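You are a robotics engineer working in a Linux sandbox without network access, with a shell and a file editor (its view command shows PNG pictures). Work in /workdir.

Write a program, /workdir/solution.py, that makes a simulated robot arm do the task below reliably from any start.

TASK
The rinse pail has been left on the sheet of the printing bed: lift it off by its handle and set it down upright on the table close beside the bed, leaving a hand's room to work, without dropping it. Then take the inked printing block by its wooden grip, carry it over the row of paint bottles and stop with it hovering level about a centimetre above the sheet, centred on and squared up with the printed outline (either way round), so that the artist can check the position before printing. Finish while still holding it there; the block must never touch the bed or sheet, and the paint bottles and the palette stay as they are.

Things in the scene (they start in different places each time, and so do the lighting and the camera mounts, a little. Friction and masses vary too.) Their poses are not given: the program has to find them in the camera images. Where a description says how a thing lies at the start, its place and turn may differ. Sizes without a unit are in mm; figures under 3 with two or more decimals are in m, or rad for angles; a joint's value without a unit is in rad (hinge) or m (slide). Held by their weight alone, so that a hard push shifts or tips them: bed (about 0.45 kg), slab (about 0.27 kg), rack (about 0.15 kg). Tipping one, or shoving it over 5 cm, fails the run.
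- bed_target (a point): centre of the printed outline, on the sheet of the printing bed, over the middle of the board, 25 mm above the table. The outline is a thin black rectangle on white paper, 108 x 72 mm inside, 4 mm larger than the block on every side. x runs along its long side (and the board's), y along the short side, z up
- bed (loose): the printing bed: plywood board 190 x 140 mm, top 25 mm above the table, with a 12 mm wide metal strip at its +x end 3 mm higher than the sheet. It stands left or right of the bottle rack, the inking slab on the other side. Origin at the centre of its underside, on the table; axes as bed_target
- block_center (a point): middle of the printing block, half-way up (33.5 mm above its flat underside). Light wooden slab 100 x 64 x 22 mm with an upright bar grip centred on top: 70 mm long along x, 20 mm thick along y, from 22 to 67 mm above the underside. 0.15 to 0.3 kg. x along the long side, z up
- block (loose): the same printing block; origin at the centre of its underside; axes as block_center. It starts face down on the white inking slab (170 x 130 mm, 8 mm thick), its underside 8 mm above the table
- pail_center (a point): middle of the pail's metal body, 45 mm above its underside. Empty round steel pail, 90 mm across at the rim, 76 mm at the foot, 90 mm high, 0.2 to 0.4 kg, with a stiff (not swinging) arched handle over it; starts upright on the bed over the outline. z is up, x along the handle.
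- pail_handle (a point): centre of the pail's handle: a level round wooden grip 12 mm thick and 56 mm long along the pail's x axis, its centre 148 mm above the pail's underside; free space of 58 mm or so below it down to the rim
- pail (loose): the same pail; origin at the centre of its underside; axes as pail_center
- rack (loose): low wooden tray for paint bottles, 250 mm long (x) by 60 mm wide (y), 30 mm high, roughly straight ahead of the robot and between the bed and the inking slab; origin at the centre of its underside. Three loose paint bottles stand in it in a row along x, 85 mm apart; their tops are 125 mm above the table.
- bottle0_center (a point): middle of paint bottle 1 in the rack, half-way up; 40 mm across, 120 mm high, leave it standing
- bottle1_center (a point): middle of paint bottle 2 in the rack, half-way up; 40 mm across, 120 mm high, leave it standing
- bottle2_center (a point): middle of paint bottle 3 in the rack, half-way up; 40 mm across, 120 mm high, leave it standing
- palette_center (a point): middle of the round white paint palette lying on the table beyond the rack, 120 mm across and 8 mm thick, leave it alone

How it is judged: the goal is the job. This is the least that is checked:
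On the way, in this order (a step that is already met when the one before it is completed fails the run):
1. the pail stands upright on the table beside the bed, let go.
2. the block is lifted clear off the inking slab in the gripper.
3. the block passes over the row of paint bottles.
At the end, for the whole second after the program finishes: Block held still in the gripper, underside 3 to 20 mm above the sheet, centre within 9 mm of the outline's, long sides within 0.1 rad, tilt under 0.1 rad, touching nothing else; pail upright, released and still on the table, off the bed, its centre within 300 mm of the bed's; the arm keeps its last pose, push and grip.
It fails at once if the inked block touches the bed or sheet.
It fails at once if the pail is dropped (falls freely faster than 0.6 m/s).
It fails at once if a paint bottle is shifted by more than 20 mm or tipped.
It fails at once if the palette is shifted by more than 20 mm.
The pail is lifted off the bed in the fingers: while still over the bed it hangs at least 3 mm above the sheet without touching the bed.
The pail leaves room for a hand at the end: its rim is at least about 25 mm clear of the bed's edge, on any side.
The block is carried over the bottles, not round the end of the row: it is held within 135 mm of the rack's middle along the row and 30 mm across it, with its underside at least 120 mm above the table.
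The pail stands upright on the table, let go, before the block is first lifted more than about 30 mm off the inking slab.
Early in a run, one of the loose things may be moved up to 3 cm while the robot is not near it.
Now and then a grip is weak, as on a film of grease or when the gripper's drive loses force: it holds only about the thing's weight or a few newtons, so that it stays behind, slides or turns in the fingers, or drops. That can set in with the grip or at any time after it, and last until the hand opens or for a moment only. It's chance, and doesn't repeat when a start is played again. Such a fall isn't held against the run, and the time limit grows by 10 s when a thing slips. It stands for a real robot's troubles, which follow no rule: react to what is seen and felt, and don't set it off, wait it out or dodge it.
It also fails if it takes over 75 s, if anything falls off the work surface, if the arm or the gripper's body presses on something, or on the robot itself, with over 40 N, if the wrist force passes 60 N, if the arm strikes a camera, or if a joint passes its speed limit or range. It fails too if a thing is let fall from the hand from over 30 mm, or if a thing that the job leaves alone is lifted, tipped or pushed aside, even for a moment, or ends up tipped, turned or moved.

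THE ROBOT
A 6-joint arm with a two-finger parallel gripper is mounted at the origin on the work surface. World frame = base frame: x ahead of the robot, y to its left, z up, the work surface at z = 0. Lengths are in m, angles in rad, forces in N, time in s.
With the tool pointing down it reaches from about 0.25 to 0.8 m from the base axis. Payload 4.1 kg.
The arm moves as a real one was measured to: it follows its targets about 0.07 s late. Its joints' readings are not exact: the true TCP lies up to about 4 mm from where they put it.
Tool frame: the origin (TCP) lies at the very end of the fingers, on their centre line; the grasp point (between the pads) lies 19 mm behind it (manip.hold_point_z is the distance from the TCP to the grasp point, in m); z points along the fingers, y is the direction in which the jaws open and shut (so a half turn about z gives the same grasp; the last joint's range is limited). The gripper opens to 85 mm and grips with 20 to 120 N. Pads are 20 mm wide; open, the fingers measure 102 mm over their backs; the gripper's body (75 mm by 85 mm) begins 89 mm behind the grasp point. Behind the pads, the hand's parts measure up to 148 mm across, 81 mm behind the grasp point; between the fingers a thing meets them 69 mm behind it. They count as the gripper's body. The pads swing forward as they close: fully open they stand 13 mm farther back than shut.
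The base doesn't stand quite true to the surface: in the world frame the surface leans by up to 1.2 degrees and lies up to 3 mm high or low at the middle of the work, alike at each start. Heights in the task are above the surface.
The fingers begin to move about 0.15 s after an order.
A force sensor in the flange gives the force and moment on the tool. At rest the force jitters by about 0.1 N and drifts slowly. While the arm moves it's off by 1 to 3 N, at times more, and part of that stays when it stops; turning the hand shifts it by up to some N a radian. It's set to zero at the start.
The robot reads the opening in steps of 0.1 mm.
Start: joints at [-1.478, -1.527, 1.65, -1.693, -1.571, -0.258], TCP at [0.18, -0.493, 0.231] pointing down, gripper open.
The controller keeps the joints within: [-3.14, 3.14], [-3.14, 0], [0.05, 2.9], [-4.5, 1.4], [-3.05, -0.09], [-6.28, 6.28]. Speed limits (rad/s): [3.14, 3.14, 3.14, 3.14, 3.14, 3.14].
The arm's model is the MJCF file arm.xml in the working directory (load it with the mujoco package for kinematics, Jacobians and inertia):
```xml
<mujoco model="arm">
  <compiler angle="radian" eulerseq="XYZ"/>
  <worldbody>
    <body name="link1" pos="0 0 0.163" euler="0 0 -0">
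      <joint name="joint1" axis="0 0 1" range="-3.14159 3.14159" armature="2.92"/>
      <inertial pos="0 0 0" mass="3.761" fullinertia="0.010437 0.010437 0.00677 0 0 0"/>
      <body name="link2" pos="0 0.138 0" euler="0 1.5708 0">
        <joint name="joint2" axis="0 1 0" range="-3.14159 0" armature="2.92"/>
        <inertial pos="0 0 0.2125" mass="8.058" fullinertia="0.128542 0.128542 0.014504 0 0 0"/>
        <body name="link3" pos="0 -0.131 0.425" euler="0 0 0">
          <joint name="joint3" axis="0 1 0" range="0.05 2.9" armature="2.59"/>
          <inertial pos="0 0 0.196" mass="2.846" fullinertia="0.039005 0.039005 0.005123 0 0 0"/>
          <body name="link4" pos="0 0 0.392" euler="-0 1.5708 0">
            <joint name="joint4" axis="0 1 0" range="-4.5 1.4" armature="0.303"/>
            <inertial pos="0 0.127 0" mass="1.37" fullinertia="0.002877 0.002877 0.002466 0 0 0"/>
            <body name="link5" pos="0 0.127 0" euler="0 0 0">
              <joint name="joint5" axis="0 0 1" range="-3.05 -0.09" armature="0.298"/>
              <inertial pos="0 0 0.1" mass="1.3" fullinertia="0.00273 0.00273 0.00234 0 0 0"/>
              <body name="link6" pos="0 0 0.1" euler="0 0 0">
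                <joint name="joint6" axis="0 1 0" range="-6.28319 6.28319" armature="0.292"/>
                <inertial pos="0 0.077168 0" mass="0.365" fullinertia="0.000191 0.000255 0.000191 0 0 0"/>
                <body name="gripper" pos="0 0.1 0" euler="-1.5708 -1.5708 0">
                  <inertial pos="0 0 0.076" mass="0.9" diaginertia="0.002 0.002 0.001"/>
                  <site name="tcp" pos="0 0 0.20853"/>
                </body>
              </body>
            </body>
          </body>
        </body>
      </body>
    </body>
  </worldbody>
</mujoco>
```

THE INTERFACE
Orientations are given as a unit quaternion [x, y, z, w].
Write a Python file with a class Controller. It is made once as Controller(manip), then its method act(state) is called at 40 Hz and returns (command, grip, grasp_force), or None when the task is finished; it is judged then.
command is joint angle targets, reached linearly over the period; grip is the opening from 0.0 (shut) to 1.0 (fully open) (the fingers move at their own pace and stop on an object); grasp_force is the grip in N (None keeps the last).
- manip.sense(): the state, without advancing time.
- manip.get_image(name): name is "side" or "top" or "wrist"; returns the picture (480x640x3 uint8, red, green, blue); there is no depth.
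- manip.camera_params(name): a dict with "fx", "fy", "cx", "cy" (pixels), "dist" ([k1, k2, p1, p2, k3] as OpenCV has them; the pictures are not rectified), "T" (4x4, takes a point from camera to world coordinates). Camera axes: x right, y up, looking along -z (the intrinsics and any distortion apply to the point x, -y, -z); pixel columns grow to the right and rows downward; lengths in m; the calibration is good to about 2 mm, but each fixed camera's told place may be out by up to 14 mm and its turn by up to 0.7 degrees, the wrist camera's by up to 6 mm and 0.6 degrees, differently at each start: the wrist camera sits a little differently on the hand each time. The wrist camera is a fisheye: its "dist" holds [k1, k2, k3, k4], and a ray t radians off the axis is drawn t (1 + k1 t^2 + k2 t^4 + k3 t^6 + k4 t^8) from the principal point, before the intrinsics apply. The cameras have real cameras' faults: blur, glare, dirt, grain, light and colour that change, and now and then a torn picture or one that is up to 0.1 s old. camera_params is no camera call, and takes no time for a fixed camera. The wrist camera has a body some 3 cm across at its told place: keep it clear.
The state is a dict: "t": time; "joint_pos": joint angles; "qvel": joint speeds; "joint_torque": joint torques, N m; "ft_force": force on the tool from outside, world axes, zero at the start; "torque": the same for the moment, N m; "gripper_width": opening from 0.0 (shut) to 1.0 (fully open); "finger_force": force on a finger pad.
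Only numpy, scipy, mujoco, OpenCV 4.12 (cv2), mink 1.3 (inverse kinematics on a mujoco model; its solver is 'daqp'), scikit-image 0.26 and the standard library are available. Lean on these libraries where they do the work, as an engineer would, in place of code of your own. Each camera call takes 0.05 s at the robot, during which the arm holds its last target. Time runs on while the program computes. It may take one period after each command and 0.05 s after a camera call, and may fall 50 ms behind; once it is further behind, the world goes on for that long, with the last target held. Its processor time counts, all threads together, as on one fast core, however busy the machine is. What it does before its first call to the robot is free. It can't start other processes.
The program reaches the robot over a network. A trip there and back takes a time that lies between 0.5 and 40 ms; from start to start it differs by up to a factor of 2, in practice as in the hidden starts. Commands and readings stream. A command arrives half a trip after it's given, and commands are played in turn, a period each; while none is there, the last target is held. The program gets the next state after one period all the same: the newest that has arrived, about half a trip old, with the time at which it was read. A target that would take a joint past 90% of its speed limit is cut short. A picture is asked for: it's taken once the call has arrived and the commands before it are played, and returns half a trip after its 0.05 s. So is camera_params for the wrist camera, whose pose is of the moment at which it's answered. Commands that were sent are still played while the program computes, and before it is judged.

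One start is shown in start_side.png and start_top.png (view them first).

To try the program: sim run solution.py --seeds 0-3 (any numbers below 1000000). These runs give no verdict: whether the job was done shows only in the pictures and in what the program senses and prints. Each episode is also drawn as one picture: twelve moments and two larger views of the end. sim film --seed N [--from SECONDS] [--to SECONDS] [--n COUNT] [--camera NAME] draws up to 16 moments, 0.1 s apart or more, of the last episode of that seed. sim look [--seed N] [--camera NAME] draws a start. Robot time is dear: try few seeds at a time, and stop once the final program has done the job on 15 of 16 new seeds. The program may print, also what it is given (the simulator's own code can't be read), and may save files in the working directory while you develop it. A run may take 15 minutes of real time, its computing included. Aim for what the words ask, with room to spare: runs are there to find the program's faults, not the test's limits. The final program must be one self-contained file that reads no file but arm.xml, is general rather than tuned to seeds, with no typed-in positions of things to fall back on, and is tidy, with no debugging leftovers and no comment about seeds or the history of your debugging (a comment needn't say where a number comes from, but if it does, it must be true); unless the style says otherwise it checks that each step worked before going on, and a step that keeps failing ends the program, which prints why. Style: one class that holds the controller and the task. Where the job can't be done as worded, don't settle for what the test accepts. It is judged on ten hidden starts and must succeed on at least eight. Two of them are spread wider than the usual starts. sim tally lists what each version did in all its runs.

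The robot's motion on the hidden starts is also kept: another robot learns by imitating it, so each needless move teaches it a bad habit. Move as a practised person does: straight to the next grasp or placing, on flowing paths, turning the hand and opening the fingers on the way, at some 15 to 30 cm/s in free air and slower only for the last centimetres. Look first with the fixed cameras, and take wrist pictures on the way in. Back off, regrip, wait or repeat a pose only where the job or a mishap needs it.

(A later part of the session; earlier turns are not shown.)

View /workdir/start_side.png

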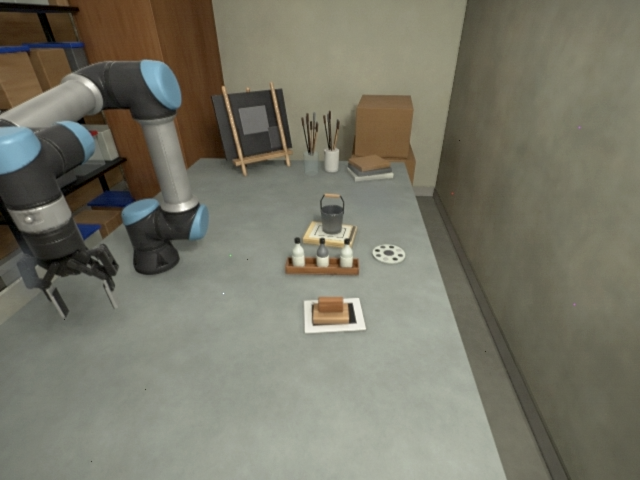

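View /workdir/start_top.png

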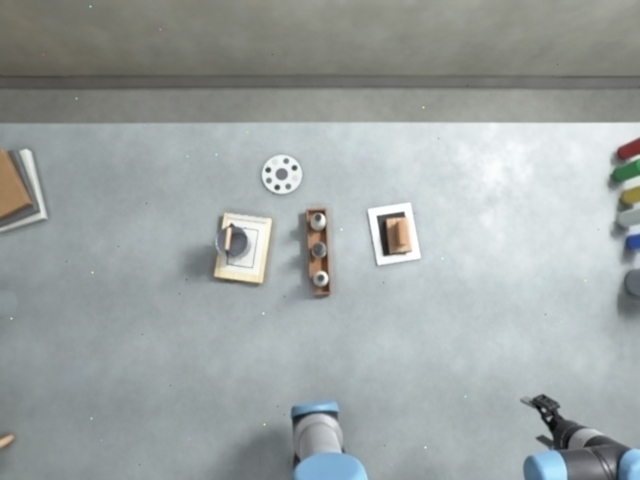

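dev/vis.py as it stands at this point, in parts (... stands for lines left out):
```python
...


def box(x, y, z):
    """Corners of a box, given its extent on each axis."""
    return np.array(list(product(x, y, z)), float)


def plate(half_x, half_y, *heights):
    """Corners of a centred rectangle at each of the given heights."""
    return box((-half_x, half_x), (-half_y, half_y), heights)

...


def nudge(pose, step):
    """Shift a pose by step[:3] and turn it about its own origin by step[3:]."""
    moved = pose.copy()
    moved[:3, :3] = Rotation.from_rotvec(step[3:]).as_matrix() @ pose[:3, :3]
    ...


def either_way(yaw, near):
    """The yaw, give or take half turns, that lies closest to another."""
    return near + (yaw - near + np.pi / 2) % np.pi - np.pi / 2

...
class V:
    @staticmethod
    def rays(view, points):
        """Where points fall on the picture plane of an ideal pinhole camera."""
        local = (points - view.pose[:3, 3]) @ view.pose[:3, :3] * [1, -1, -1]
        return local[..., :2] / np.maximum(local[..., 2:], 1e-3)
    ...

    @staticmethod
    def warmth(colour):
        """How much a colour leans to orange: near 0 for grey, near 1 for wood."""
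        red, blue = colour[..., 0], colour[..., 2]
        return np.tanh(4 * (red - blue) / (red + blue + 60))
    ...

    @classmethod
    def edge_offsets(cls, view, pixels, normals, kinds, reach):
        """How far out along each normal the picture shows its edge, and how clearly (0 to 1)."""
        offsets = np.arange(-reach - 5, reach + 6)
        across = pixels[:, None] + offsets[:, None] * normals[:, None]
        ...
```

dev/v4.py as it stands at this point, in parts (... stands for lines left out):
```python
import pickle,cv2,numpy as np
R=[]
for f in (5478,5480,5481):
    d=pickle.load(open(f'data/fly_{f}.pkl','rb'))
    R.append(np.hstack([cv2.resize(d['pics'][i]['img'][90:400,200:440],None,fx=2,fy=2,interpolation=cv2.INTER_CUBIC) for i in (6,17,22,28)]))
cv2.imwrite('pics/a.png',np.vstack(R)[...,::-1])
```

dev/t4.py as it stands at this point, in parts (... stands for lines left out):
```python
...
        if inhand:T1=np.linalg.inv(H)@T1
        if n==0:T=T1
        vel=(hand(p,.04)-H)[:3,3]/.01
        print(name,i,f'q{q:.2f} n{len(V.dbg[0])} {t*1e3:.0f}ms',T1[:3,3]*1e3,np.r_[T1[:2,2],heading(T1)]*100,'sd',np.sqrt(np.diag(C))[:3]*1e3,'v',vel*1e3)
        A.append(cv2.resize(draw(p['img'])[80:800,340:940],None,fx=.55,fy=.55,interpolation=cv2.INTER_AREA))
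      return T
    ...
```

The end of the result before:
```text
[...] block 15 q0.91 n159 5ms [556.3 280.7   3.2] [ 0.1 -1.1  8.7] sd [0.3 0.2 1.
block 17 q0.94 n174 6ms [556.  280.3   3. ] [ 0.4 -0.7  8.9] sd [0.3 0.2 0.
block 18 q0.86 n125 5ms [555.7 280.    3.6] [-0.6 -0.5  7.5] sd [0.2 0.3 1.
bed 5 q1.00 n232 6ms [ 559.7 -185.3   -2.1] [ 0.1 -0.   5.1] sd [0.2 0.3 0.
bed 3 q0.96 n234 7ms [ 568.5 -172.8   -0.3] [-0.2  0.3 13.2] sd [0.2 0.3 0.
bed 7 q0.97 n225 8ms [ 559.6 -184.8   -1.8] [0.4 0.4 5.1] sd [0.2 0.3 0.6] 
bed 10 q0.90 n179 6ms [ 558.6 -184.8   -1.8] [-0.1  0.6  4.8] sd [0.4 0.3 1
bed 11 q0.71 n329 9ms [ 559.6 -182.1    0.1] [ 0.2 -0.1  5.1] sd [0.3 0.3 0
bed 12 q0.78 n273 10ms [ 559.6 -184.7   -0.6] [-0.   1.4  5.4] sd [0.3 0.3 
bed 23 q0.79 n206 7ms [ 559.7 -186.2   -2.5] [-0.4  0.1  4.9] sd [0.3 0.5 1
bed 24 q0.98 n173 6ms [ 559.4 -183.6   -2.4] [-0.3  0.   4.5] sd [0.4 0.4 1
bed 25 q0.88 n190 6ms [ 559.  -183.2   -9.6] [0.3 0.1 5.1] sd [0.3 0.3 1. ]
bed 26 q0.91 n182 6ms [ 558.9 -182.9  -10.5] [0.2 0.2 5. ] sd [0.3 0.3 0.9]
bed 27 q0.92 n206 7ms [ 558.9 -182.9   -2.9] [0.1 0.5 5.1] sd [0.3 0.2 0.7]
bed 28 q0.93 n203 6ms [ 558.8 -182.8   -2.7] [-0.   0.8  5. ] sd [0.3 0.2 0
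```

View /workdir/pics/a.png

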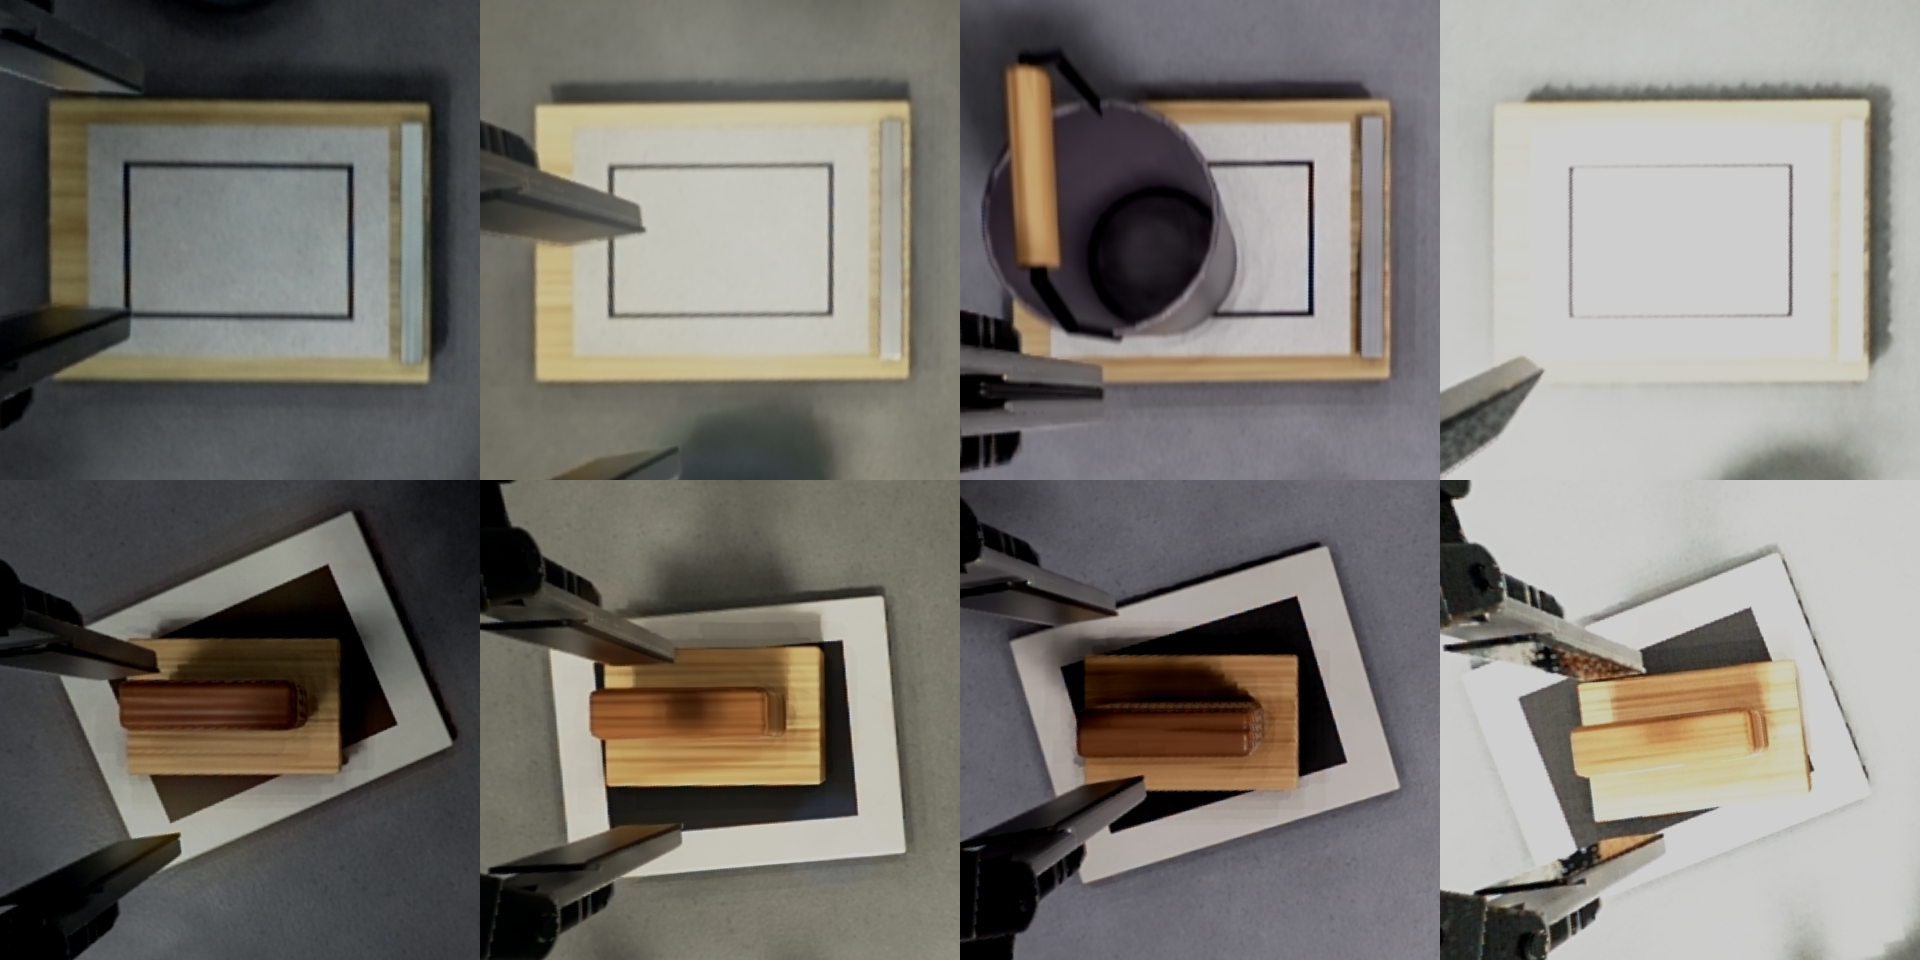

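```bash
cd /workdir; cat > solution.py <<'E'
"""Lift the rinse pail off the printing bed, then hold the inked block over the printed outline.

The top camera finds the things roughly. Wrist pictures taken on the way in then fix each pose
by fitting the thing's known edges. The task is written as generators that yield once a period.
"""
from collections import deque
from itertools import product
from types import SimpleNamespace

import cv2
import mink
import mujoco
import numpy as np
from scipy.interpolate import BSpline, CubicHermiteSpline
from scipy.spatial.transform import Rotation


def box(x, y, z):
    """Corners of a box, given its extent on each axis."""
    return np.array(list(product(x, y, z)), float)


def plate(half_x, half_y, *heights):
    """Corners of a centred rectangle at each of the given heights."""
    return box((-half_x, half_x), (-half_y, half_y), heights)


def ring(radius, height, count=24):
    turn = np.linspace(0, 2 * np.pi, count, endpoint=False)
    return np.c_[radius * np.cos(turn), radius * np.sin(turn), np.full(count, height)]


def frame(position, yaw=0.0, pitch=0.0, roll=0.0):
    pose = np.eye(4)
    pose[:3, :3] = Rotation.from_euler("xyz", [roll, pitch, yaw]).as_matrix()
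    pose[:3, 3] = position
    return pose


def apply(pose, points):
    return points @ pose[:3, :3].T + pose[:3, 3]


def nudge(pose, step):
    """Shift a pose by step[:3] and turn it about its own origin by step[3:]."""
    moved = pose.copy()
    moved[:3, :3] = Rotation.from_rotvec(step[3:]).as_matrix() @ pose[:3, :3]
    moved[:3, 3] += step[:3]
    return moved


def heading(pose):
    return np.arctan2(pose[1, 0], pose[0, 0])


def bearing(pose):
    return np.arctan2(pose[1, 3], pose[0, 3])


def either_way(yaw, near):
    """The yaw, give or take half turns, that lies closest to another."""
    return near + (yaw - near + np.pi / 2) % np.pi - np.pi / 2


def gap_to(pose, half_size, points):
    """Distance in plan from points to a rectangle; negative inside it."""
    beyond = np.abs(apply(np.linalg.inv(pose), points)[..., :2]) - half_size
    return np.linalg.norm(np.maximum(beyond, 0), axis=-1) + np.minimum(beyond.max(-1), 0)


def spread(*sigmas):
    return np.diag(np.square(sigmas))


PERIOD = 0.025
OPENING = 0.085
APPROACH_OPENING = 0.056
CRUISE = 0.27
TRAVEL_HEIGHT = 0.22       # of the empty fingertips
CARRY_HEIGHT = 0.165       # of the block's underside
GATE = 0.065               # the hand comes this close above a grasp only once it has seen the thing
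PAIL_LIFT = 0.02
HAND_ROOM = 0.075          # between the pail's rim and the bed
HOVER = 0.011
SHEET = 0.025
SLAB = 0.008
PAIL_RADIUS = 0.045
BED_HALF = (0.095, 0.07)
RACK_HALF = (0.125, 0.03)
ATTEMPTS = 4

HANDLE = np.vstack([ring(0.006, x, 12)[:, [2, 0, 1]] for x in (-0.028, 0.028)]) + [0, 0, 0.148]
PAIL_BODY = np.vstack([ring(0.038, 0), ring(0.046, 0.09)])
# The block's edges are rounded, so its silhouette lies a little below its top faces.
BLOCK_BASE = plate(0.05, 0.032, 0.001, 0.02)
BLOCK_GRIP = plate(0.035, 0.01, 0.022, 0.064)
# Silhouette of one open finger in the tool frame, as the wrist camera sees it.
FINGER = np.array([[-0.0095, 0.0427, -0.055], [-0.0095, 0.0427, -0.013], [0.0095, 0.0427, -0.013],
                   [0.0095, 0.0493, -0.013], [0.0095, 0.0493, -0.042]])

# layers: how a thing looks from above, as (channel, height, weight, patches). A patch is
#   (x, half length, half width or None for a disc, value); the first one is the window.
# edges: (corners, kind of edge, own parts in front of it).
# support: the share of its edges that a picture must bear out.
# grasp_height: of the fingertips above the thing's underside.
RACK = dict(
    name="rack",
    layers=[("warm", 0.025, 1.0, [(0, 0.145, 0.05, 0), (0, *RACK_HALF, 1)]
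             + [(x, 0.02, None, 0.2) for x in (-0.085, 0, 0.085)])])
BED = dict(
    name="bed", support=0.3,
    layers=[("warm", SHEET, 1.0, [(0, 0.115, 0.09, 0), (0, *BED_HALF, 1), (0, 0.075, 0.058, 0.2)])],
    edges=[(plate(0.055, 0.037, SHEET), "line", []), (plate(0.075, 0.058, SHEET), "paper", []),
           (plate(*BED_HALF, 0, SHEET), "wood", [])])
PAIL = dict(
    name="pail", support=0.5, grasp_height=0.126, thickness=0.012, force=40.0, solids=[PAIL_BODY, HANDLE],
    layers=[("red", 0.148, 0.6, [(0, 0.04, 0.02, 0), (0, 0.028, 0.006, 1)]),
            ("light", 0.09, 0.4, [(0, 0.058, None, 0), (0, PAIL_RADIUS, None, -1)])],
    edges=[(HANDLE, "wood", []), (ring(0.0445, 0.09), "any", [HANDLE])])
BLOCK = dict(
    name="block", support=0.5, grasp_height=0.029, thickness=0.02, force=60.0, solids=[BLOCK_BASE, BLOCK_GRIP],
    layers=[("warm", 0.022, 1.0, [(0, 0.07, 0.052, 0), (0, 0.05, 0.032, 1)])],
    edges=[(BLOCK_BASE, "wood", [BLOCK_GRIP]), (BLOCK_GRIP, "any", [])])


class Controller:
    """A stance is the hand's (x, y, z, yaw, pitch), fingers down; a pose is a 4x4 matrix."""

    def __init__(self, manip):
        cv2.setNumThreads(1)
        self.manip = manip
        model = mujoco.MjModel.from_xml_path("arm.xml")
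        self.measured = mink.Configuration(model)
        self.commanded = mink.Configuration(model)
        self.reach = mink.FrameTask("tcp", "site", position_cost=1.0, orientation_cost=1.0)
        self.smoothing = np.convolve(np.ones(9), np.ones(6)) / 54
        self.trail = deque(maxlen=len(self.smoothing))
        self.rack, self.bed, self.pail, self.block = (
            SimpleNamespace(**kind, pose=None, cov=None, sighted=False) for kind in (RACK, BED, PAIL, BLOCK))
        self.state = self.lead = self.lens = self.mount = self.overview = None
        self.opening, self.force = OPENING, PAIL["force"]
        self.held = self.in_hand = None
        self.slid = self.crossed = False
        self.script = self.run()

    def act(self, state):
        """Advance the task, smooth the path of its leading stance, and solve for the joints."""
        self.state = state
        try:
            next(self.script)
        except StopIteration:
            return None
        except RuntimeError as reason:
            print(f"Stopped: {reason}.")
            return None
        self.trail.append(self.lead.copy())
        self.reach.set_target(mink.SE3.from_matrix(self.pose_of(self.smoothing @ np.array(self.trail))))
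        for _ in range(2):
            self.commanded.integrate_inplace(mink.solve_ik(self.commanded, [self.reach], 1.0, "daqp", 1e-6), 1.0)
        return self.commanded.q.copy(), self.opening / OPENING, self.force

    # The task

    def run(self):
        self.commanded.update(self.state["joint_pos"])
        self.halt()
        self.survey()
        self.calibrate_wrist()
        yield from self.clear_pail()
        yield from self.present_block()

    def clear_pail(self):
        pail = self.pail
        for _ in range(ATTEMPTS):
            yield from self.pick(pail)
            if (yield from self.lift(pail, PAIL_LIFT)):
                spot = self.free_spot(pail.pose[:3, 3], PAIL_RADIUS, HAND_ROOM)
                yield from self.carry_pail(spot)
            else:
                yield from self.set_down(pail.pose)
            yield from self.leave(pail)
            room = gap_to(self.bed.pose, BED_HALF, pail.pose[:3, 3]) - PAIL_RADIUS
            if 0.6 * HAND_ROOM < room < 2 * HAND_ROOM and pail.pose[2, 2] > 0.99:
                return
            print("The pail is not in its place yet; taking it again.")
        raise RuntimeError("the pail could not be set down beside the bed")

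    def carry_pail(self, spot):
        """Carry the pail low; if the grip weakens while it is well over the bed, put it back."""
        def over_bed():
            return gap_to(self.bed.pose, BED_HALF, self.lead[:3]) < -PAIL_RADIUS

        place = frame(spot, self.lead[3])
        goal = self.stance_for(place)
        corner = [*goal[:2], self.lead[2]]
        middle = corner + 0.03 * (self.lead[:3] - corner) / np.linalg.norm(self.lead[:3] - corner)
        goal[2] += 0.012
        if (yield from self.glide(lambda: ([middle, corner], goal), 0.2, 0.06,
                                  stop=lambda: self.lost() or (self.weak() and over_bed()))):
            yield from self.set_down(place)
        else:
            yield from self.set_down(frame([*self.lead[:2], self.pail.pose[2, 3]], self.lead[3]))

    def present_block(self):
        block = self.block
        for _ in range(ATTEMPTS):
            yield from self.pick(block)
            if (yield from self.lift(block, 0.035)):
                for _ in range(ATTEMPTS):
                    if (yield from self.carry_block()) and (yield from self.hover()):
                        return
                    if not (yield from self.retreat()):
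                        break
                else:
                    raise RuntimeError("the block keeps slipping")
            else:
                yield from self.set_down(block.pose)
            yield from self.leave(block)
            print("The block slipped; taking it again.")
        raise RuntimeError("the block could not be held")

    def hover_stance(self):
        yaw = either_way(heading(self.bed.pose), self.lead[3])
        return self.stance_for(frame(apply(self.bed.pose, np.array([0, 0, SHEET + HOVER])), yaw))

    def carry_block(self):
        """Go over the bottles and down to the outline. False if the grip gives way."""
        height = self.bed.pose[2, 3] + CARRY_HEIGHT + self.in_hand[2, 3]
        via = [[*self.lead[:2], max(height, self.lead[2])]]
        if not self.crossed:
            start, end = apply(np.linalg.inv(self.rack.pose), np.array([self.lead[:3], self.bed.pose[:3, 3]]))
            along = np.clip(start[0] + (end[0] - start[0]) * start[1] / (start[1] - end[1]), -0.05, 0.05)
            via.append([*apply(self.rack.pose, np.array([along, 0, 0]))[:2], height])
        else:
            height = via[0][2] = max(self.lead[2], self.hover_stance()[2] + 0.06)

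        def route():
            goal = self.hover_stance()
            return [*via, [*goal[:2], height]], goal

        def stop():
            self.note_crossing()
            return self.weak() or self.slid

        return (yield from self.glide(route, CRUISE, 0.04, (0.17, 0.08, 0.025), self.look_at_bed, stop))

    def note_crossing(self):
        x, y, z = apply(np.linalg.inv(self.rack.pose) @ self.hand(), self.in_hand[:3, 3])
        self.crossed |= abs(x) < 0.1 and y * self.bed_side() > 0 and abs(y) < 0.03 and z > 0.135 and not self.lost()

    def bed_side(self):
        return np.sign(apply(np.linalg.inv(self.rack.pose), self.bed.pose[:3, 3])[1])

    def look_at_bed(self):
        view = self.wrist_view()
        self.check_hold(view)
        return self.sight(self.bed, view)

    def hover(self):
        """Check the block against the outline at rest and trim. False if the grip gives way."""
        for _ in range(2 * ATTEMPTS):
            yield from self.arrive(0.001, self.weak)
            seen = not self.weak() and self.look_at_bed()
            if self.weak() or self.slid:
                return False
            error = self.hover_stance() - self.lead
            if np.linalg.norm(error[:3]) > 0.003 or np.abs(error[3:]).max() > 0.025:
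                yield from self.glide(lambda: ([], self.hover_stance()), 0.04, 0.04, stop=self.weak)
            elif seen:
                print("The block hovers over the outline.")
                return True
        raise RuntimeError("the block could not be lined up with the outline")

    def retreat(self):
        """After a slip, make for a place to rest the block. True if the grip proves sound on the way."""
        side = apply(np.linalg.inv(self.rack.pose), self.lead[:3])[1] * self.bed_side()
        if side < -0.04 and not self.crossed:
            place, via = self.block.pose, []
        else:
            place = frame(self.free_spot(self.lead[:3], 0.06, 0.04), self.lead[3])
            via = [self.lead[:3] + [0, 0, 0.03]] if side > 0.1 else [
                apply(self.rack.pose, apply(np.linalg.inv(self.rack.pose), self.lead[:3]) * [1, 0, 1]
                      + [0, 0.1 * self.bed_side(), 0])]
        goal = self.stance_for(place) + [0, 0, 0.015, 0, 0]
        via.append([*goal[:2], via[-1][2] if via else self.lead[2]])
        firm = deque([False], maxlen=4)

        def stop():
            self.note_crossing()
            firm.append(not self.weak() and not self.slid)
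            if all(firm):
                self.check_hold(self.wrist_view(), tolerant=True)
                return not self.slid
            return self.lost()

        if not (yield from self.glide(lambda: (via, goal), CRUISE, 0.06, stop=stop)) and not self.lost():
            return True
        yield from self.set_down(place)
        return False

    def free_spot(self, start, radius, room):
        """The nearest clear place on the table that leaves the given room beside the bed."""
        bed = frame(self.bed.pose[:3, 3], heading(self.bed.pose))
        rim = ring(1.0, 0, 72)
        spots = rim * 0.2
        for _ in range(8):
            spots -= rim * (gap_to(np.eye(4), BED_HALF, spots) - radius - room)[:, None]
        spots = apply(bed, spots)
        distance = np.linalg.norm(spots[:, :2], axis=1)
        clear = (distance > 0.3) & (distance < 0.75) & (gap_to(self.rack.pose, RACK_HALF, spots) > radius + 0.07)
        if self.held is self.pail:
            lane = np.linspace(self.rack.pose[:3, 3], bed[:3, 3], 10)
            clear &= np.linalg.norm(spots[:, None] - lane, axis=2).min(1) > 0.15
        else:
            clear &= np.linalg.norm(spots - self.pail.pose[:3, 3], axis=1) > 0.17
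        if not clear.any():
            raise RuntimeError(f"there is no room for the {self.held.name} beside the bed")
        disc = np.vstack([ring(r, 0) for r in np.linspace(0, radius + 0.02, 12)])
        light = self.sample(self.overview, self.project(self.overview, spots[:, None] + disc)).mean(2)
        steps = np.abs(np.diff(light.reshape(len(spots), 12, -1), axis=1)) / (light.mean(1) + 15)[:, None, None]
        clutter = (steps > 0.1).mean((1, 2))
        cost = np.linalg.norm((spots - start)[:, :2], axis=1) + 3 * clutter
        return spots[np.argmin(np.where(clear, cost, np.inf))]

    # Picking and placing

    def pick(self, thing):
        """Fly in from wherever the hand is, looking on the way, and close on the thing's grip."""
        self.opening, self.force = APPROACH_OPENING, thing.force
        far = np.linalg.norm(thing.pose[:2, 3] - self.lead[:2]) > 0.08
        yaw = either_way(heading(thing.pose), bearing(thing.pose) if far else self.lead[3])

        def grasp(above=0.0):
            point = apply(thing.pose, np.array([0, 0, thing.grasp_height + 0.02])) + [0, 0, above - 0.02]
            return np.r_[point, either_way(heading(thing.pose), yaw), 0]

        def route():
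            gate = grasp(GATE)
            height = max(TRAVEL_HEIGHT, gate[2] + 0.05)
            rise = [*(0.85 * start[:2] + 0.15 * gate[:2]), height]
            return [rise, [*gate[:2], height]] if far else [], gate

        def look():
            view = self.wrist_view()
            if thing is self.pail:
                self.sight(self.bed, view)
            self.sight(thing, view)

        start = self.lead.copy()
        yield from self.glide(route, CRUISE, 0.12, (0.05, 0.0) if far else (), look)
        if not thing.sighted:
            yield from self.find(thing)
            yield from self.glide(lambda: ([], grasp(GATE)), 0.15, 0.1)
        yield from self.glide(lambda: ([], grasp()), 0.12, 0.06, (0.03,) if far else (), look)
        yield from self.arrive(0.004)
        self.opening = 0.0
        yield
        look()
        for _ in range(round(1.2 / PERIOD)):
            if self.state["finger_force"] > 0.9 * self.force or self.width() < thing.thickness / 2:
                break
            yield
        # The pads centre the grip and square it up; along the jaws it stays where it was seen.
        x, _, z = apply(np.linalg.inv(self.hand()), thing.pose[:3, 3])
        self.held, self.slid = thing, False
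        self.in_hand = frame([x, 0, z], roll=np.pi)

    def lift(self, thing, height):
        """Raise the thing and check that it has come along."""
        goal = self.lead + [0, 0, height, 0, 0]
        if self.weak() or self.width() > thing.thickness + 0.003:
            return False
        yield from self.glide(lambda: ([], goal), 0.12, 0.12, stop=self.weak)
        yield from self.arrive(0.008 if thing is self.pail else 0.02, self.weak)
        if not self.weak():
            self.check_hold(self.wrist_view())
        return not (self.weak() or self.slid)

    def set_down(self, place):
        """Lower the held thing until it is felt to stand, and let go."""
        thing = self.held
        if not self.lost():
            goal = self.lead.copy()
            goal[2] = self.stance_for(place)[2]
            if self.hand()[2, 3] > goal[2] + 0.002:
                goal[2] = min(self.lead[2], goal[2] + 0.008)
                yield from self.glide(lambda: ([], goal), 0.1, 0.05, stop=self.lost)
                yield from self.feel_down(0.018)
            self.halt()
        thing.pose = self.hand() @ self.in_hand
        thing.pose = frame([*thing.pose[:2, 3], place[2, 3]], heading(thing.pose))
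        thing.sighted, self.held, self.opening = False, None, APPROACH_OPENING
        for _ in range(round(1.0 / PERIOD)):
            if self.width() > thing.thickness + 0.012:
                return
            yield
        raise RuntimeError("the fingers do not open")

    def feel_down(self, depth):
        goal = self.lead - [0, 0, depth, 0, 0]
        forces = deque(maxlen=14)

        def stop():
            forces.append(self.state["ft_force"][2])
            push = np.array(forces) - np.median(forces)
            return self.lost() or push[-2:].min() > 2.5 or push[-1] > 6

        if (yield from self.glide(lambda: ([], goal), 0.025, 0.025, stop=stop)):
            yield from self.arrive(0.001, stop)

    def leave(self, thing):
        """Rise off a thing that was let go, and see where it stands."""
        goal = np.r_[self.lead[:2], max(self.lead[2], thing.pose[2, 3] + thing.grasp_height + GATE), self.lead[3], 0]
        yield from self.glide(lambda: ([], goal), 0.2, 0.2)
        if not self.sight(thing, self.wrist_view()):
            yield from self.find(thing)

    def find(self, thing):
        """Search for a thing that is not where it should be: from the hand, then from the top camera."""
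        for attempt in range(ATTEMPTS):
            yield from self.arrive(0.002)
            if self.sight(thing, self.wrist_view(), wide=attempt > 0):
                return
            if attempt == 0:
                goal = np.r_[self.lead[:2], max(self.lead[2], TRAVEL_HEIGHT), self.lead[3:]]
                yield from self.glide(lambda: ([], goal), 0.2, 0.1)
            elif attempt == 1:
                score, pose = self.search(self.top_view(), thing, thing.pose[:3, 3], 0.3, 0.004)
                if score > 0.5:
                    thing.pose = pose
                    goal = np.r_[pose[:2, 3], self.lead[2:]]
                    yield from self.glide(lambda: ([], goal), 0.2, 0.1)
        raise RuntimeError(f"the {thing.name} is not to be seen standing upright")

    def width(self):
        return self.state["gripper_width"] * OPENING

    def lost(self):
        return self.width() < self.held.thickness / 2

    def weak(self):
        return self.state["finger_force"] < 0.75 * self.force or self.lost()

    def check_hold(self, view, tolerant=False):
        """See whether the held thing has slid or turned in the fingers, and keep its pose there."""
        inside = SimpleNamespace(image=view.image, lens=view.lens, pose=self.mount)
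        edges, solids = self.held.edges, self.hand_solids()
        loose = spread(0.006, 0.001, 0.012, 0.02, 0.15, 0.01)
        unmoved = self.fit(inside, edges, self.in_hand, spread(*[0.0015] * 3, 0.015, 0.015, 0.01), solids, (4, 3))[2]
        if unmoved > 0.8 and not tolerant:
            return
        fits = []
        for drop in (0, 0.012, 0.024):
            step, _, support = self.fit(inside, edges, nudge(self.in_hand, [0, 0, drop, 0, 0, 0]), loose, solids)
            fits.append((support, step + [0, 0, drop, 0, 0, 0]))
        support, step = max(fits, key=lambda fit: fit[0])
        if support > max(unmoved + 0.12, self.held.support) and step[2] > -0.004:
            if np.linalg.norm(step[:3]) > (0.008 if self.held is self.pail else 0.004) or abs(step[4]) > 0.05:
                self.in_hand = nudge(self.in_hand, step * [1, 0, 1, 0, 1, 0])
                sunk = self.in_hand[2, 3] - self.held.grasp_height
                self.slid = not tolerant or sunk > 0.02 or abs(self.in_hand[2, 0]) > 0.25
        elif max(support, unmoved) < 0.25:
            self.slid = True

    # Motion

    @staticmethod
    def pose_of(stance):
        return frame(stance[:3], stance[3], stance[4], np.pi)

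    @staticmethod
    def stance_of(pose, near_yaw):
        yaw = near_yaw + (heading(pose) - near_yaw + np.pi) % (2 * np.pi) - np.pi
        return np.r_[pose[:3, 3], yaw, -np.arcsin(pose[2, 0])]

    def stance_for(self, place):
        """The stance that puts the held thing level at a place, whichever way round is nearer."""
        level = frame(place[:3, 3], either_way(heading(place), self.lead[3]))
        return self.stance_of(level @ np.linalg.inv(self.in_hand), self.lead[3])

    def hand(self, joints=None):
        self.measured.update(self.state["joint_pos"] if joints is None else joints)
        return self.measured.get_transform_frame_to_world("tcp", "site").as_matrix()

    def halt(self):
        self.lead = self.stance_of(self.hand(), 0.0 if self.lead is None else self.lead[3])
        self.trail.extend([self.lead.copy()] * self.trail.maxlen)

    def glide(self, route, speed, end_speed, marks=(), look=None, stop=None):
        """Lead the hand along a spline. False if stop() cuts the move short.

        route() gives the corners to round and the final stance; it is asked every period, so that
        the path follows what is seen. look() is called as each mark's distance remains.
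        """
        start, marks, done = self.lead.copy(), list(marks), 0.0
        while done < 1:
            if stop and stop():
                return False
            corners, goal = route()
            points = np.array([start[:3], *corners, goal[:3]])
            degree = min(2, len(points) - 1)
            knots = np.r_[[0] * degree, np.linspace(0, 1, len(points) - degree + 1), [1] * degree]
            path = BSpline(knots, points, degree)(np.linspace(0, 1, 100))
            run = np.r_[0, np.cumsum(np.linalg.norm(np.diff(path, axis=0), axis=1) + 1e-9)]
            pace = min(speed, end_speed + 1.5 * run[-1] * (1 - done)) / run[-1]
            done = min(1.0, done + PERIOD * min(pace, 0.9 / (np.abs(goal[3:] - start[3:]).max() + 1e-9)))
            turned = 0.5 - 0.5 * np.cos(np.pi * min(1.0, done / 0.85))
            self.lead = np.r_[[np.interp(done * run[-1], run, axis) for axis in path.T],
                              start[3:] + turned * (goal[3:] - start[3:])]
            yield
            if marks and run[-1] * (1 - done) <= marks[0]:
                marks = [mark for mark in marks if mark < run[-1] * (1 - done)]
                look()
        return True

    def arrive(self, within, stop=None):
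        """Let the hand catch up with its leading stance."""
        for _ in range(round(0.6 / PERIOD)):
            if np.linalg.norm(self.hand()[:3, 3] - self.lead[:3]) < within or (stop and stop()):
                return
            yield

    # Finding things

    def survey(self):
        """Place the rack, the block, the bed and the pail roughly, from the top camera."""
        for _ in range(ATTEMPTS):
            view = self.overview = self.top_view()
            scores = np.zeros(4)
            scores[0], rack = self.search(view, self.rack, [0.525, 0, 0], 0.3, 0.006)
            scores[1], block = self.search(view, self.block, rack[:3, 3] + [0, 0, SLAB], 0.42, 0.006)
            across = -0.25 * np.sign(apply(np.linalg.inv(rack), block[:3, 3])[1])
            scores[2], bed = self.search(view, self.bed, apply(rack, np.array([0, across, 0])), 0.24, 0.006)
            scores[3], pail = self.search(view, self.pail, bed[:3, 3] + [0, 0, SHEET], 0.11, 0.003)
            if (scores > [0.55, 0.65, 0.35, 0.35]).all():
                self.rack.pose, self.block.pose, self.bed.pose, self.pail.pose = rack, block, bed, pail
                return
        raise RuntimeError("the top camera does not show the rack, block, bed and pail")

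    def calibrate_wrist(self):
        """Correct the wrist camera's told mount by where it sees the open fingers."""
        self.lens = self.manip.camera_params("wrist")
        told = np.linalg.inv(self.hand()) @ self.lens["T"]
        centre = frame(told[:3, 3])
        edges = [(finger - told[:3, 3], "dark", []) for finger in (FINGER, FINGER[::-1] * [1, -1, 1])]
        for _ in range(ATTEMPTS):
            view = SimpleNamespace(image=self.picture("wrist"), lens=self.lens, pose=told)
            step, _, support = self.fit(view, edges, centre, spread(*[0.003] * 3, *[0.005] * 3), (), (20, 8, 3))
            if support > 0.6:
                self.mount = centre @ np.linalg.inv(nudge(centre, step)) @ told
                return
        raise RuntimeError("the wrist camera does not show the fingers")

    def picture(self, camera):
        """A picture, smoothed and with its colours balanced so that the table is grey."""
        image = self.manip.get_image(camera)
        grey = np.median(image[:300:8, 100:540:8].reshape(-1, 3), axis=0) + 5
        return cv2.GaussianBlur(image.astype(np.float32), (3, 3), 0.6) * np.float32(grey.mean() / grey)

    def top_view(self):
        lens = self.manip.camera_params("top")
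        return SimpleNamespace(image=self.picture("top"), lens=lens, pose=lens["T"])

    def wrist_view(self):
        """A wrist picture, with the hand's pose at the start of the call and its motion then."""
        before = self.state
        image = self.picture("wrist")
        after = self.state = self.manip.sense()
        joints = CubicHermiteSpline([before["t"], after["t"]], [before["joint_pos"], after["joint_pos"]],
                                    [before["qvel"], after["qvel"]])
        moment = max(before["t"], after["t"] - 0.05)
        hand = self.hand(joints(moment))
        earlier = self.hand(joints(moment) - 0.04 * joints(moment, 1))
        return SimpleNamespace(image=image, lens=self.lens, pose=hand @ self.mount, hand=hand,
                               drift=hand @ np.linalg.inv(earlier))

    def sight(self, thing, view, wide=False):
        """Update a thing's pose from a wrist picture, searching for it if tracking fails."""
        solids = [apply(view.hand, solid) for solid in self.hand_solids()]
        if self.held:
            solids += [apply(view.hand @ self.in_hand, solid) for solid in self.held.solids]
        elif thing is self.bed:
            solids += [apply(self.pail.pose, solid) for solid in self.pail.solids]
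        # A picture may be old, which shifts everything along the hand's motion.
        drift = np.r_[apply(view.drift, thing.pose[:3, 3]) - thing.pose[:3, 3],
                      Rotation.from_matrix(view.drift[:3, :3]).as_rotvec()]
        noise = spread(0.0007, 0.0007, 0.001, 0.01, 0.01, 0.005) + np.outer(drift, drift)

        def attempt(pose, cov):
            step, fit_cov, support = self.fit(view, thing.edges, pose, cov + noise, solids)
            gain = cov @ np.linalg.inv(cov + noise)
            return support, nudge(pose, gain @ step), cov - gain @ (cov + noise - fit_cov) @ gain.T

        best = (0.0, None, None)
        if thing.sighted:
            best = attempt(thing.pose, thing.cov + spread(0.001, 0.001, 0.0007, 0.002, 0.002, 0.004))
        if best[0] < thing.support + 0.15:
            yaws = None if wide else heading(thing.pose) + np.linspace(-0.16, 0.16, 5)
            _, pose = self.search(view, thing, thing.pose[:3, 3], 0.2 if wide else 0.075, 0.003, yaws)
            if thing is self.pail and self.bed.sighted:
                on_bed = gap_to(self.bed.pose, BED_HALF, pose[:3, 3]) < 0
                pose = self.at_height(view, pose, self.bed.pose[2, 3] + SHEET * on_bed)
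            tilt = 0.06 if wide else 0.012
            found = attempt(pose, spread(0.005, 0.005, 0.012 if wide else 0.005, tilt, tilt, 0.05))
            if found[0] > best[0] + 0.15:
                best = found
        if best[0] < thing.support:
            return False
        _, thing.pose, thing.cov = best
        thing.sighted = True
        return True

    @staticmethod
    def at_height(view, pose, height):
        """Slide a pose along the camera's line of sight to another height."""
        ray = pose[:3, 3] - view.pose[:3, 3]
        return frame(pose[:3, 3] + ray * (height - pose[2, 3]) / ray[2], heading(pose))

    def hand_solids(self):
        """Rough shapes of the palm and fingers in the tool frame."""
        tip, inner = -0.013 * (self.width() / OPENING) ** 2, self.width() / 2
        solids = [box((-0.02, 0.02), (-0.09, 0.09), (-0.11, -0.086))]
        for side, (half, thick, back) in product((-1, 1), [(0.011, 0.008, 0), (0.011, 0.02, 0.036),
                                                           (0.017, 0.05, 0.052)]):
            solids.append(box((-half, half), (side * inner, side * (inner + thick)), (-0.09, tip - back)))
        return solids

    # Camera geometry

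    @staticmethod
    def rays(view, points):
        """Where points fall on the picture plane of an ideal pinhole camera."""
        local = (points - view.pose[:3, 3]) @ view.pose[:3, :3] * [1, -1, -1]
        return local[..., :2] / np.maximum(local[..., 2:], 1e-3)

    def project(self, view, points):
        lens, rays = view.lens, self.rays(view, points)
        radius = np.hypot(rays[..., :1], rays[..., 1:]) + 1e-9
        k = lens["dist"]
        if len(k) == 4:
            angle = np.arctan(radius)
            scale = angle * np.polyval([*k[::-1], 1], angle ** 2) / radius
        else:
            scale = np.polyval([k[4], k[1], k[0], 1], radius ** 2)
        return rays * scale * [lens["fx"], lens["fy"]] + [lens["cx"], lens["cy"]]

    @staticmethod
    def sample(view, pixels):
        return cv2.remap(view.image, pixels.astype(np.float32), None, cv2.INTER_LINEAR,
                         borderMode=cv2.BORDER_REPLICATE)

    # Template search in plan view

    def search(self, view, thing, centre, half, cell, yaws=None):
        """Best match for a thing standing at centre's height within a square: its score and pose."""
        if yaws is None:
            yaws = np.linspace(-np.pi / 2, np.pi / 2, 24, endpoint=False)
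        close_up = view.lens is self.lens
        margin = 0.06 if close_up else 0.0
        offsets = np.arange(-round((half + margin) / cell), round((half + margin) / cell) + 1) * cell
        x, y = np.meshgrid(offsets, offsets)
        scores = np.zeros((len(yaws), *x.shape), np.float32)
        for channel, height, weight, patches in thing.layers:
            colour = self.sample(view, self.project(view, np.dstack([x, y, np.full_like(x, height)]) + centre))
            logs = np.log(colour + 12)
            plan = {"warm": self.warmth(colour) if close_up else logs[..., 0] - logs[..., 2],
                    "red": logs[..., 0] - logs[..., 1], "light": logs[..., 1]}[channel]
            plan = plan - plan.mean()
            directions = self.edge_directions(logs, 0.08) if close_up else None
            for score, yaw in zip(scores, yaws):
                stencil, window = self.stencil(patches, yaw, cell)
                pattern = (stencil - (stencil * window).sum() / window.sum()) * window
                variance = self.correlate(plan ** 2, window) - self.correlate(plan, window) ** 2 / window.sum()
                score += weight * self.correlate(plan, pattern / np.linalg.norm(pattern)) / np.sqrt(
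                    np.maximum(variance, 0) + window.sum() * 0.03 ** 2)
                if close_up:
                    wanted = self.edge_directions(stencil[..., None], 0.3)
                    score += 2 * weight * sum(map(self.correlate, directions, wanted)) / np.hypot(*wanted).sum()
        scores[:, np.maximum(np.abs(x), np.abs(y)) > half] = -1
        turn, row, column = np.unravel_index(scores.argmax(), scores.shape)
        return scores.max(), frame(np.add(centre, [offsets[column], offsets[row], 0]), yaws[turn])

    @staticmethod
    def correlate(plan, kernel):
        return cv2.filter2D(plan, -1, kernel, borderType=cv2.BORDER_REPLICATE)

    @staticmethod
    def warmth(colour):
        """How much a colour leans to orange: near 0 for grey, near 1 for wood."""
        red, blue = colour[..., 0], colour[..., 2]
        return np.tanh(4 * (red - blue) / (red + blue + 60))

    @staticmethod
    def edge_directions(plan, faint):
        """Cosine and sine of twice the edge direction, fading out where the edge is faint."""
        dy, dx = np.gradient(plan, axis=(0, 1))
        xx, yy, xy = (dx * dx).mean(2), (dy * dy).mean(2), (dx * dy).mean(2)
        strength = xx + yy + (faint / 2) ** 2
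        return (xx - yy) / strength, 2 * xy / strength

    @staticmethod
    def stencil(patches, yaw, cell):
        """Paint a layer's patches at a yaw; returns the painting and its window."""
        count = round(np.hypot(patches[0][1], patches[0][2] or 0) / cell)
        x, y = np.meshgrid(*[np.arange(-count, count + 1) * cell] * 2)
        along, across = x * np.cos(yaw) + y * np.sin(yaw), y * np.cos(yaw) - x * np.sin(yaw)
        painting, window = np.zeros_like(x), None
        for middle, length, width, value in patches:
            outside = (np.hypot(along - middle, across) - length if width is None
                       else np.maximum(np.abs(along - middle) - length, np.abs(across) - width))
            cover = np.clip(0.5 - outside / (1.5 * cell), 0, 1)
            painting += (value - painting) * cover
            window = cover if window is None else window
        return painting.astype(np.float32), window.astype(np.float32)

    # Edge fitting

    def fit(self, view, edges, pose, prior, solids, reaches=(12, 6, 3)):
        """Pull a model onto the picture's edges, looking the given numbers of pixels to each side.

        Returns the step from the given pose, its covariance, and the share of the visible
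        edges that the picture bears out.
        """
        step, stiffness = np.zeros(6), np.linalg.inv(prior)
        covers = self.covers(view, solids)
        for reach in reaches:
            now = nudge(pose, step)
            points, pixels, normals, kinds = self.contour(view, edges, now, covers)
            if len(points) < 30:
                return step, prior, 0.0
            offsets, clarity = self.edge_offsets(view, pixels, normals, kinds, reach)
            slope = ((self.project(view, points + 1e-4 * np.eye(3)[:, None]) - pixels) * normals).sum(2).T / 1e-4
            jacobian = np.c_[slope, np.cross(points - now[:3, 3], slope)]
            change = np.zeros(6)
            for scale in np.geomspace(reach, 1.0, 6):
                weights = 0.3 * clarity / (1 + ((offsets - jacobian @ change) / scale) ** 2) ** 2
                information = jacobian.T * weights @ jacobian + stiffness
                change = np.linalg.solve(information, jacobian.T @ (weights * offsets) - stiffness @ step)
            step = step + change
        agree = (np.abs(offsets - jacobian @ change) < 1.3) & (clarity > 0.2)
        return step, np.linalg.inv(information), agree.mean()

    def silhouette(self, view, corners):
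        return corners[cv2.convexHull(self.rays(view, corners).astype(np.float32), returnPoints=False).ravel()]

    def covers(self, view, solids):
        """The half planes that bound each convex solid's silhouette, with a small margin."""
        bounds = []
        for solid in solids:
            hull = self.rays(view, self.silhouette(view, solid))
            sides = np.roll(hull, -1, axis=0) - hull
            outward = sides[:, ::-1] * [1, -1] / (np.linalg.norm(sides, axis=1, keepdims=True) + 1e-9)
            bounds.append((outward.T, (hull * outward).sum(1) + 0.008))
        return bounds

    def contour(self, view, edges, pose, covers):
        """Visible points along a model's edges: their places, pixels, outward normals and kinds."""
        points, tangents, kinds = [], [], []
        for corners, kind, in_front in edges:
            path = apply(pose, corners)
            if kind != "dark":
                path = self.silhouette(view, path)
                path = np.vstack([path, path[:1]])
            steps = np.diff(path, axis=0)
            run = np.r_[0, np.cumsum(np.linalg.norm(np.diff(self.project(view, path), axis=0), axis=1))]
            at = np.interp(np.arange(2, run[-1], max(4, run[-1] / 120)), run, np.arange(len(path)))
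            side = np.minimum(at.astype(int), len(steps) - 1)
            along = path[side] + (at - side)[:, None] * steps[side]
            rays, free = self.rays(view, along), np.ones(len(along), bool)
            for outward, limits in covers + self.covers(view, [apply(pose, solid) for solid in in_front]):
                free &= (rays @ outward > limits).any(1)
            points.append(along[free])
            tangents.append(steps[side][free])
            kinds += [kind] * free.sum()
        points, tangents, kinds = np.vstack(points), np.vstack(tangents), np.array(kinds)
        pixels = self.project(view, points)
        normals = (self.project(view, points + 0.01 * tangents) - pixels)[:, ::-1] * [1, -1]
        normals /= np.linalg.norm(normals, axis=1, keepdims=True) + 1e-12
        seen = ((pixels > 8) & (pixels < np.array(view.image.shape[1::-1]) - 8)).all(1)
        return points[seen], pixels[seen], normals[seen], kinds[seen]

    def edge_offsets(self, view, pixels, normals, kinds, reach):
        """How far out along each normal the picture shows its edge, and how clearly (0 to 1)."""
        offsets = np.arange(-reach - 5, reach + 6)
        across = pixels[:, None] + offsets[:, None] * normals[:, None]
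        sideways = (normals[:, ::-1] * [1, -1])[:, None]
        colour = sum(self.sample(view, across + shift * sideways) for shift in (-1.3, 0, 1.3)) / 3
        light, warmth = colour.mean(2), self.warmth(colour)
        change = colour[:, 5:-3] - colour[:, 3:-5]
        contrast = np.linalg.norm(change, axis=2) / 1.5
        cooling = (warmth[:, :-8] + warmth[:, 2:-6] - warmth[:, 6:-2] - warmth[:, 8:]) / 2
        dip = np.minimum(light[:, 8:], light[:, :-8]) - (light[:, 3:-5] + 2 * light[:, 4:-4] + light[:, 5:-3]) / 4
        responses = {"dark": change.mean(2), "line": dip, "any": contrast,
                     "wood": contrast * np.clip(0.2 + cooling / 0.2, 0, 1),
                     "paper": contrast * np.clip(0.2 - cooling / 0.2, 0, 1)}
        response = np.select([(kinds == kind)[:, None] for kind in responses], list(responses.values()))
        response /= light.mean(1, keepdims=True) + 15
        offsets, middle = offsets[5:-5], response[:, 1:-1]
        peaks = (middle >= response[:, :-2]) & (middle > response[:, 2:])
        best = np.argmax(middle * peaks * (1 - 0.5 * (offsets / reach) ** 2), axis=1)
        rows = np.arange(len(best))
        before, top, after = (response[rows, best + i] for i in range(3))
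        fraction = np.clip(0.5 * (after - before) / np.maximum(2 * top - before - after, 1e-6), -0.5, 0.5)
        return offsets[best] + fraction, np.clip((top - 0.025) / 0.08, 0, 1) * peaks[rows, best]
E
cat > dev/t6.py <<'E'
import sys;sys.path.insert(0,'.')
from solution import *
import pickle,glob,time
np.set_printoptions(precision=1,suppress=True,linewidth=170)
class M: pass
# survey on captures
for f in sorted(glob.glob('data/cap*')):
    d=pickle.load(open(f,'rb'));m=M();m.get_image=lambda c:d[c][0];m.camera_params=lambda c:d[c+'_p']
    c=Controller(m);c.state=d['st'];o=c.search;S=[]
    def sr(*a): r=o(*a);S.append(round(float(r[0]),2));return r
    c.search=sr;t=time.time();c.survey();t=time.time()-t;c.calibrate_wrist();c.held=c.pail
    print(S,round(t,2),*[np.r_[x.pose[:2,3]*100,heading(x.pose)] for x in (c.rack,c.block,c.bed,c.pail)],c.free_spot(c.pail.pose[:3,3],.045,.075)*100)
rng=np.random.default_rng(0)
TR={5478:dict(pail=(.561,.1857,.022,-1.565),block=(.605,-.263,.009,.385),bed=(.571,.1825,-.002,-.285)),
5479:dict(pail=(.529,-.2547,.024,.33),block=(.540,.244,.0035,.355),bed=(.5278,-.248,0,.274)),
5481:dict(pail=(.523,.307,.019,-.44),block=(.5665,-.150,.0085,-.19),bed=(.540,.3134,-.006,-.247)),
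5480:dict(pail=(.5467,-.185,.023,1.26),block=(.556,.2805,.003,.087),bed=(.5596,-.185,-.002,.05))}
for f in TR:
  d=pickle.load(open(f'data/fly_{f}.pkl','rb'));P=d['pics']
  for gain in (1,2.2,.4):
    m=M();c=Controller(m);aug=lambda I:np.clip(I*float(gain)+rng.normal(0,2*(gain<1),I.shape),0,max(205,I.max())).astype(np.uint8)
    def setp(i): c.state=P[i]['before'];I=aug(P[i]['img']);m.get_image=lambda n:I;m.sense=lambda:P[i]['after']
    m.camera_params=lambda n:d['wp'];setp(0);c.calibrate_wrist()
    of=c.fit;Q=[]
    def ff(*a): r=of(*a);Q.append(r[2]);return r
    c.fit=ff
    for name,idx in (('pail',[2,3,4,5]),('block',[13,14,15,16,17]),('bed',[2,3,4,11,23,24])):
      out=[]
      for i in idx:
        if name=='bed' and i>20 and f==5480: continue
        th=getattr(c,name);tr=TR[f][name];c.held=None;c.bed.sighted=False
        c.pail.pose=frame(TR[f]['pail'][:3],TR[f]['pail'][3]) if i<9 else frame([0,0,0])
        if i>20:c.held=c.block;c.in_hand=frame([.01 if f==5478 else 0,0,.039],roll=np.pi)
        th.pose=frame([*(tr[:2]+rng.uniform(-.04,.04,2)),dict(pail=.025,block=.008,bed=0)[name]],tr[3]+rng.uniform(-.1,.1));th.sighted=False
        setp(i);t=time.time();ok=c.sight(th,c.wrist_view());t=time.time()-t
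        out.append(f"{i}:q{Q[-1]:.2f} "+(str(np.round(np.r_[(th.pose[:3,3]-tr[:3])*1e3,(heading(th.pose)-tr[3])*100]).astype(int)) if ok else 'no'))
      print(f,gain,name,*out,f'{t*1e3:.0f}ms')
E
python dev/t6.py
```

```text
[0.84, 0.94, 0.62, 0.66] 0.26 [59.1  4.8 -0.1] [55.5 26.4  0. ] [ 55.2 -18.8   0. ] [ 54.6 -19.4   1.3] [ 51.9 -37.8   0. ]
[0.83, 0.9, 0.55, 0.69] 0.26 [56.7  8.4  0. ] [ 57.9 -13.8  -0.1] [54.3 31.6 -0.3] [53.7 31.  -0.4] [54.3 51.3  0. ]
[0.82, 0.92, 0.58, 0.64] 0.26 [52.5  0.   0.1] [52.5 25.8  0.3] [ 51.  -22.4   0.3] [ 51.9 -22.7   0.3] [ 55.9 -40.7   0. ]
[0.82, 0.93, 0.58, 0.7] 0.26 [55.5 -4.8 -0.1] [ 60.3 -24.6   0.4] [57.  18.2 -0.3] [56.7 18.2 -1.6] [61.9 36.5  0. ]
[0.85, 0.94, 0.64, 0.65] 0.26 [57.3 -1.8  0. ] [ 57.9 -22.8  -0.3] [60.9 22.6 -0.3] [60.3 23.5 -1.6] [60.9 42.3  0. ]
[0.83, 0.9, 0.66, 0.58] 0.27 [48.3 -7.8  0. ] [51.3 17.4 -0.4] [ 44.7 -31.   -0.1] [ 41.4 -31.6  -0.1] [ 38.9 -49.4   0. ]
[0.85, 0.9, 0.6, 0.58] 0.27 [46.5 10.2  0. ] [ 50.7 -14.4  -0.4] [47.7 31.6 -0.1] [49.2 31.  -0.3] [51.8 50.2  0. ]
[0.82, 0.93, 0.63, 0.72] 0.27 [47.7  9.   0. ] [47.7 34.2  0.3] [ 45.9 -13.   -0.1] [ 46.8 -11.8  -0.4] [ 43.4 -31.8   0. ]
[0.87, 0.91, 0.63, 0.58] 0.27 [58.5  8.4  0.1] [ 62.1 -16.2  -0.1] [57.  32.6  0.1] [58.8 33.8 -0.5] [54.6 51.4  0. ]
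[0.83, 0.92, 0.57, 0.75] 0.27 [51.9  2.4  0. ] [57.3 26.4  0. ] [ 53.7 -18.4   0.1] [ 54.3 -17.2   0.1] [ 52.9 -37.7   0. ]
[0.84, 0.93, 0.55, 0.64] 0.27 [47.1 -4.2 -0.1] [ 48.9 -26.4   0.3] [51.  20.  -0.3] [47.7 19.4 -0.1] [29.7 23.7  0. ]
[0.76, 0.81, 0.55, 0.55] 0.27 [44.1 10.8  0.1] [ 41.7 -13.2  -0.1] [40.8 32.6 -0.3] [38.7 33.2 -0.9] [44.1 51.4  0. ]
5478 1 pail 2:q0.00 no 3:q0.77 [ -1  -6 -17   1] 4:q0.86 [ 1 -2 -9  0] 5:q0.82 [  1  -3 -13  -1] 43ms
5478 1 block 13:q0.61 [-5 14  3  1] 14:q0.72 [-3  7  4  2] 15:q0.55 [-6 13  1  1] 16:q0.71 [-7 12  0  0] 17:q0.27 no 28ms
5478 1 bed 2:q0.62 [6 9 2 0] 3:q0.62 [ 0 -1  0  1] 4:q0.64 [0 0 1 0] 11:q0.53 [ 0 -6  3  1] 23:q0.05 no 24:q0.24 no 35ms
Traceback (most recent call last):
  File "/workdir/dev/t6.py", line 23, in <module>
    m.camera_params=lambda n:d['wp'];setp(0);c.calibrate_wrist()
                                             ~~~~~~~~~~~~~~~~~^^
  File "/workdir/solution.py", line 552, in calibrate_wrist
    raise RuntimeError("the wrist camera does not show the fingers")
RuntimeError: the wrist camera does not show the fingers
```

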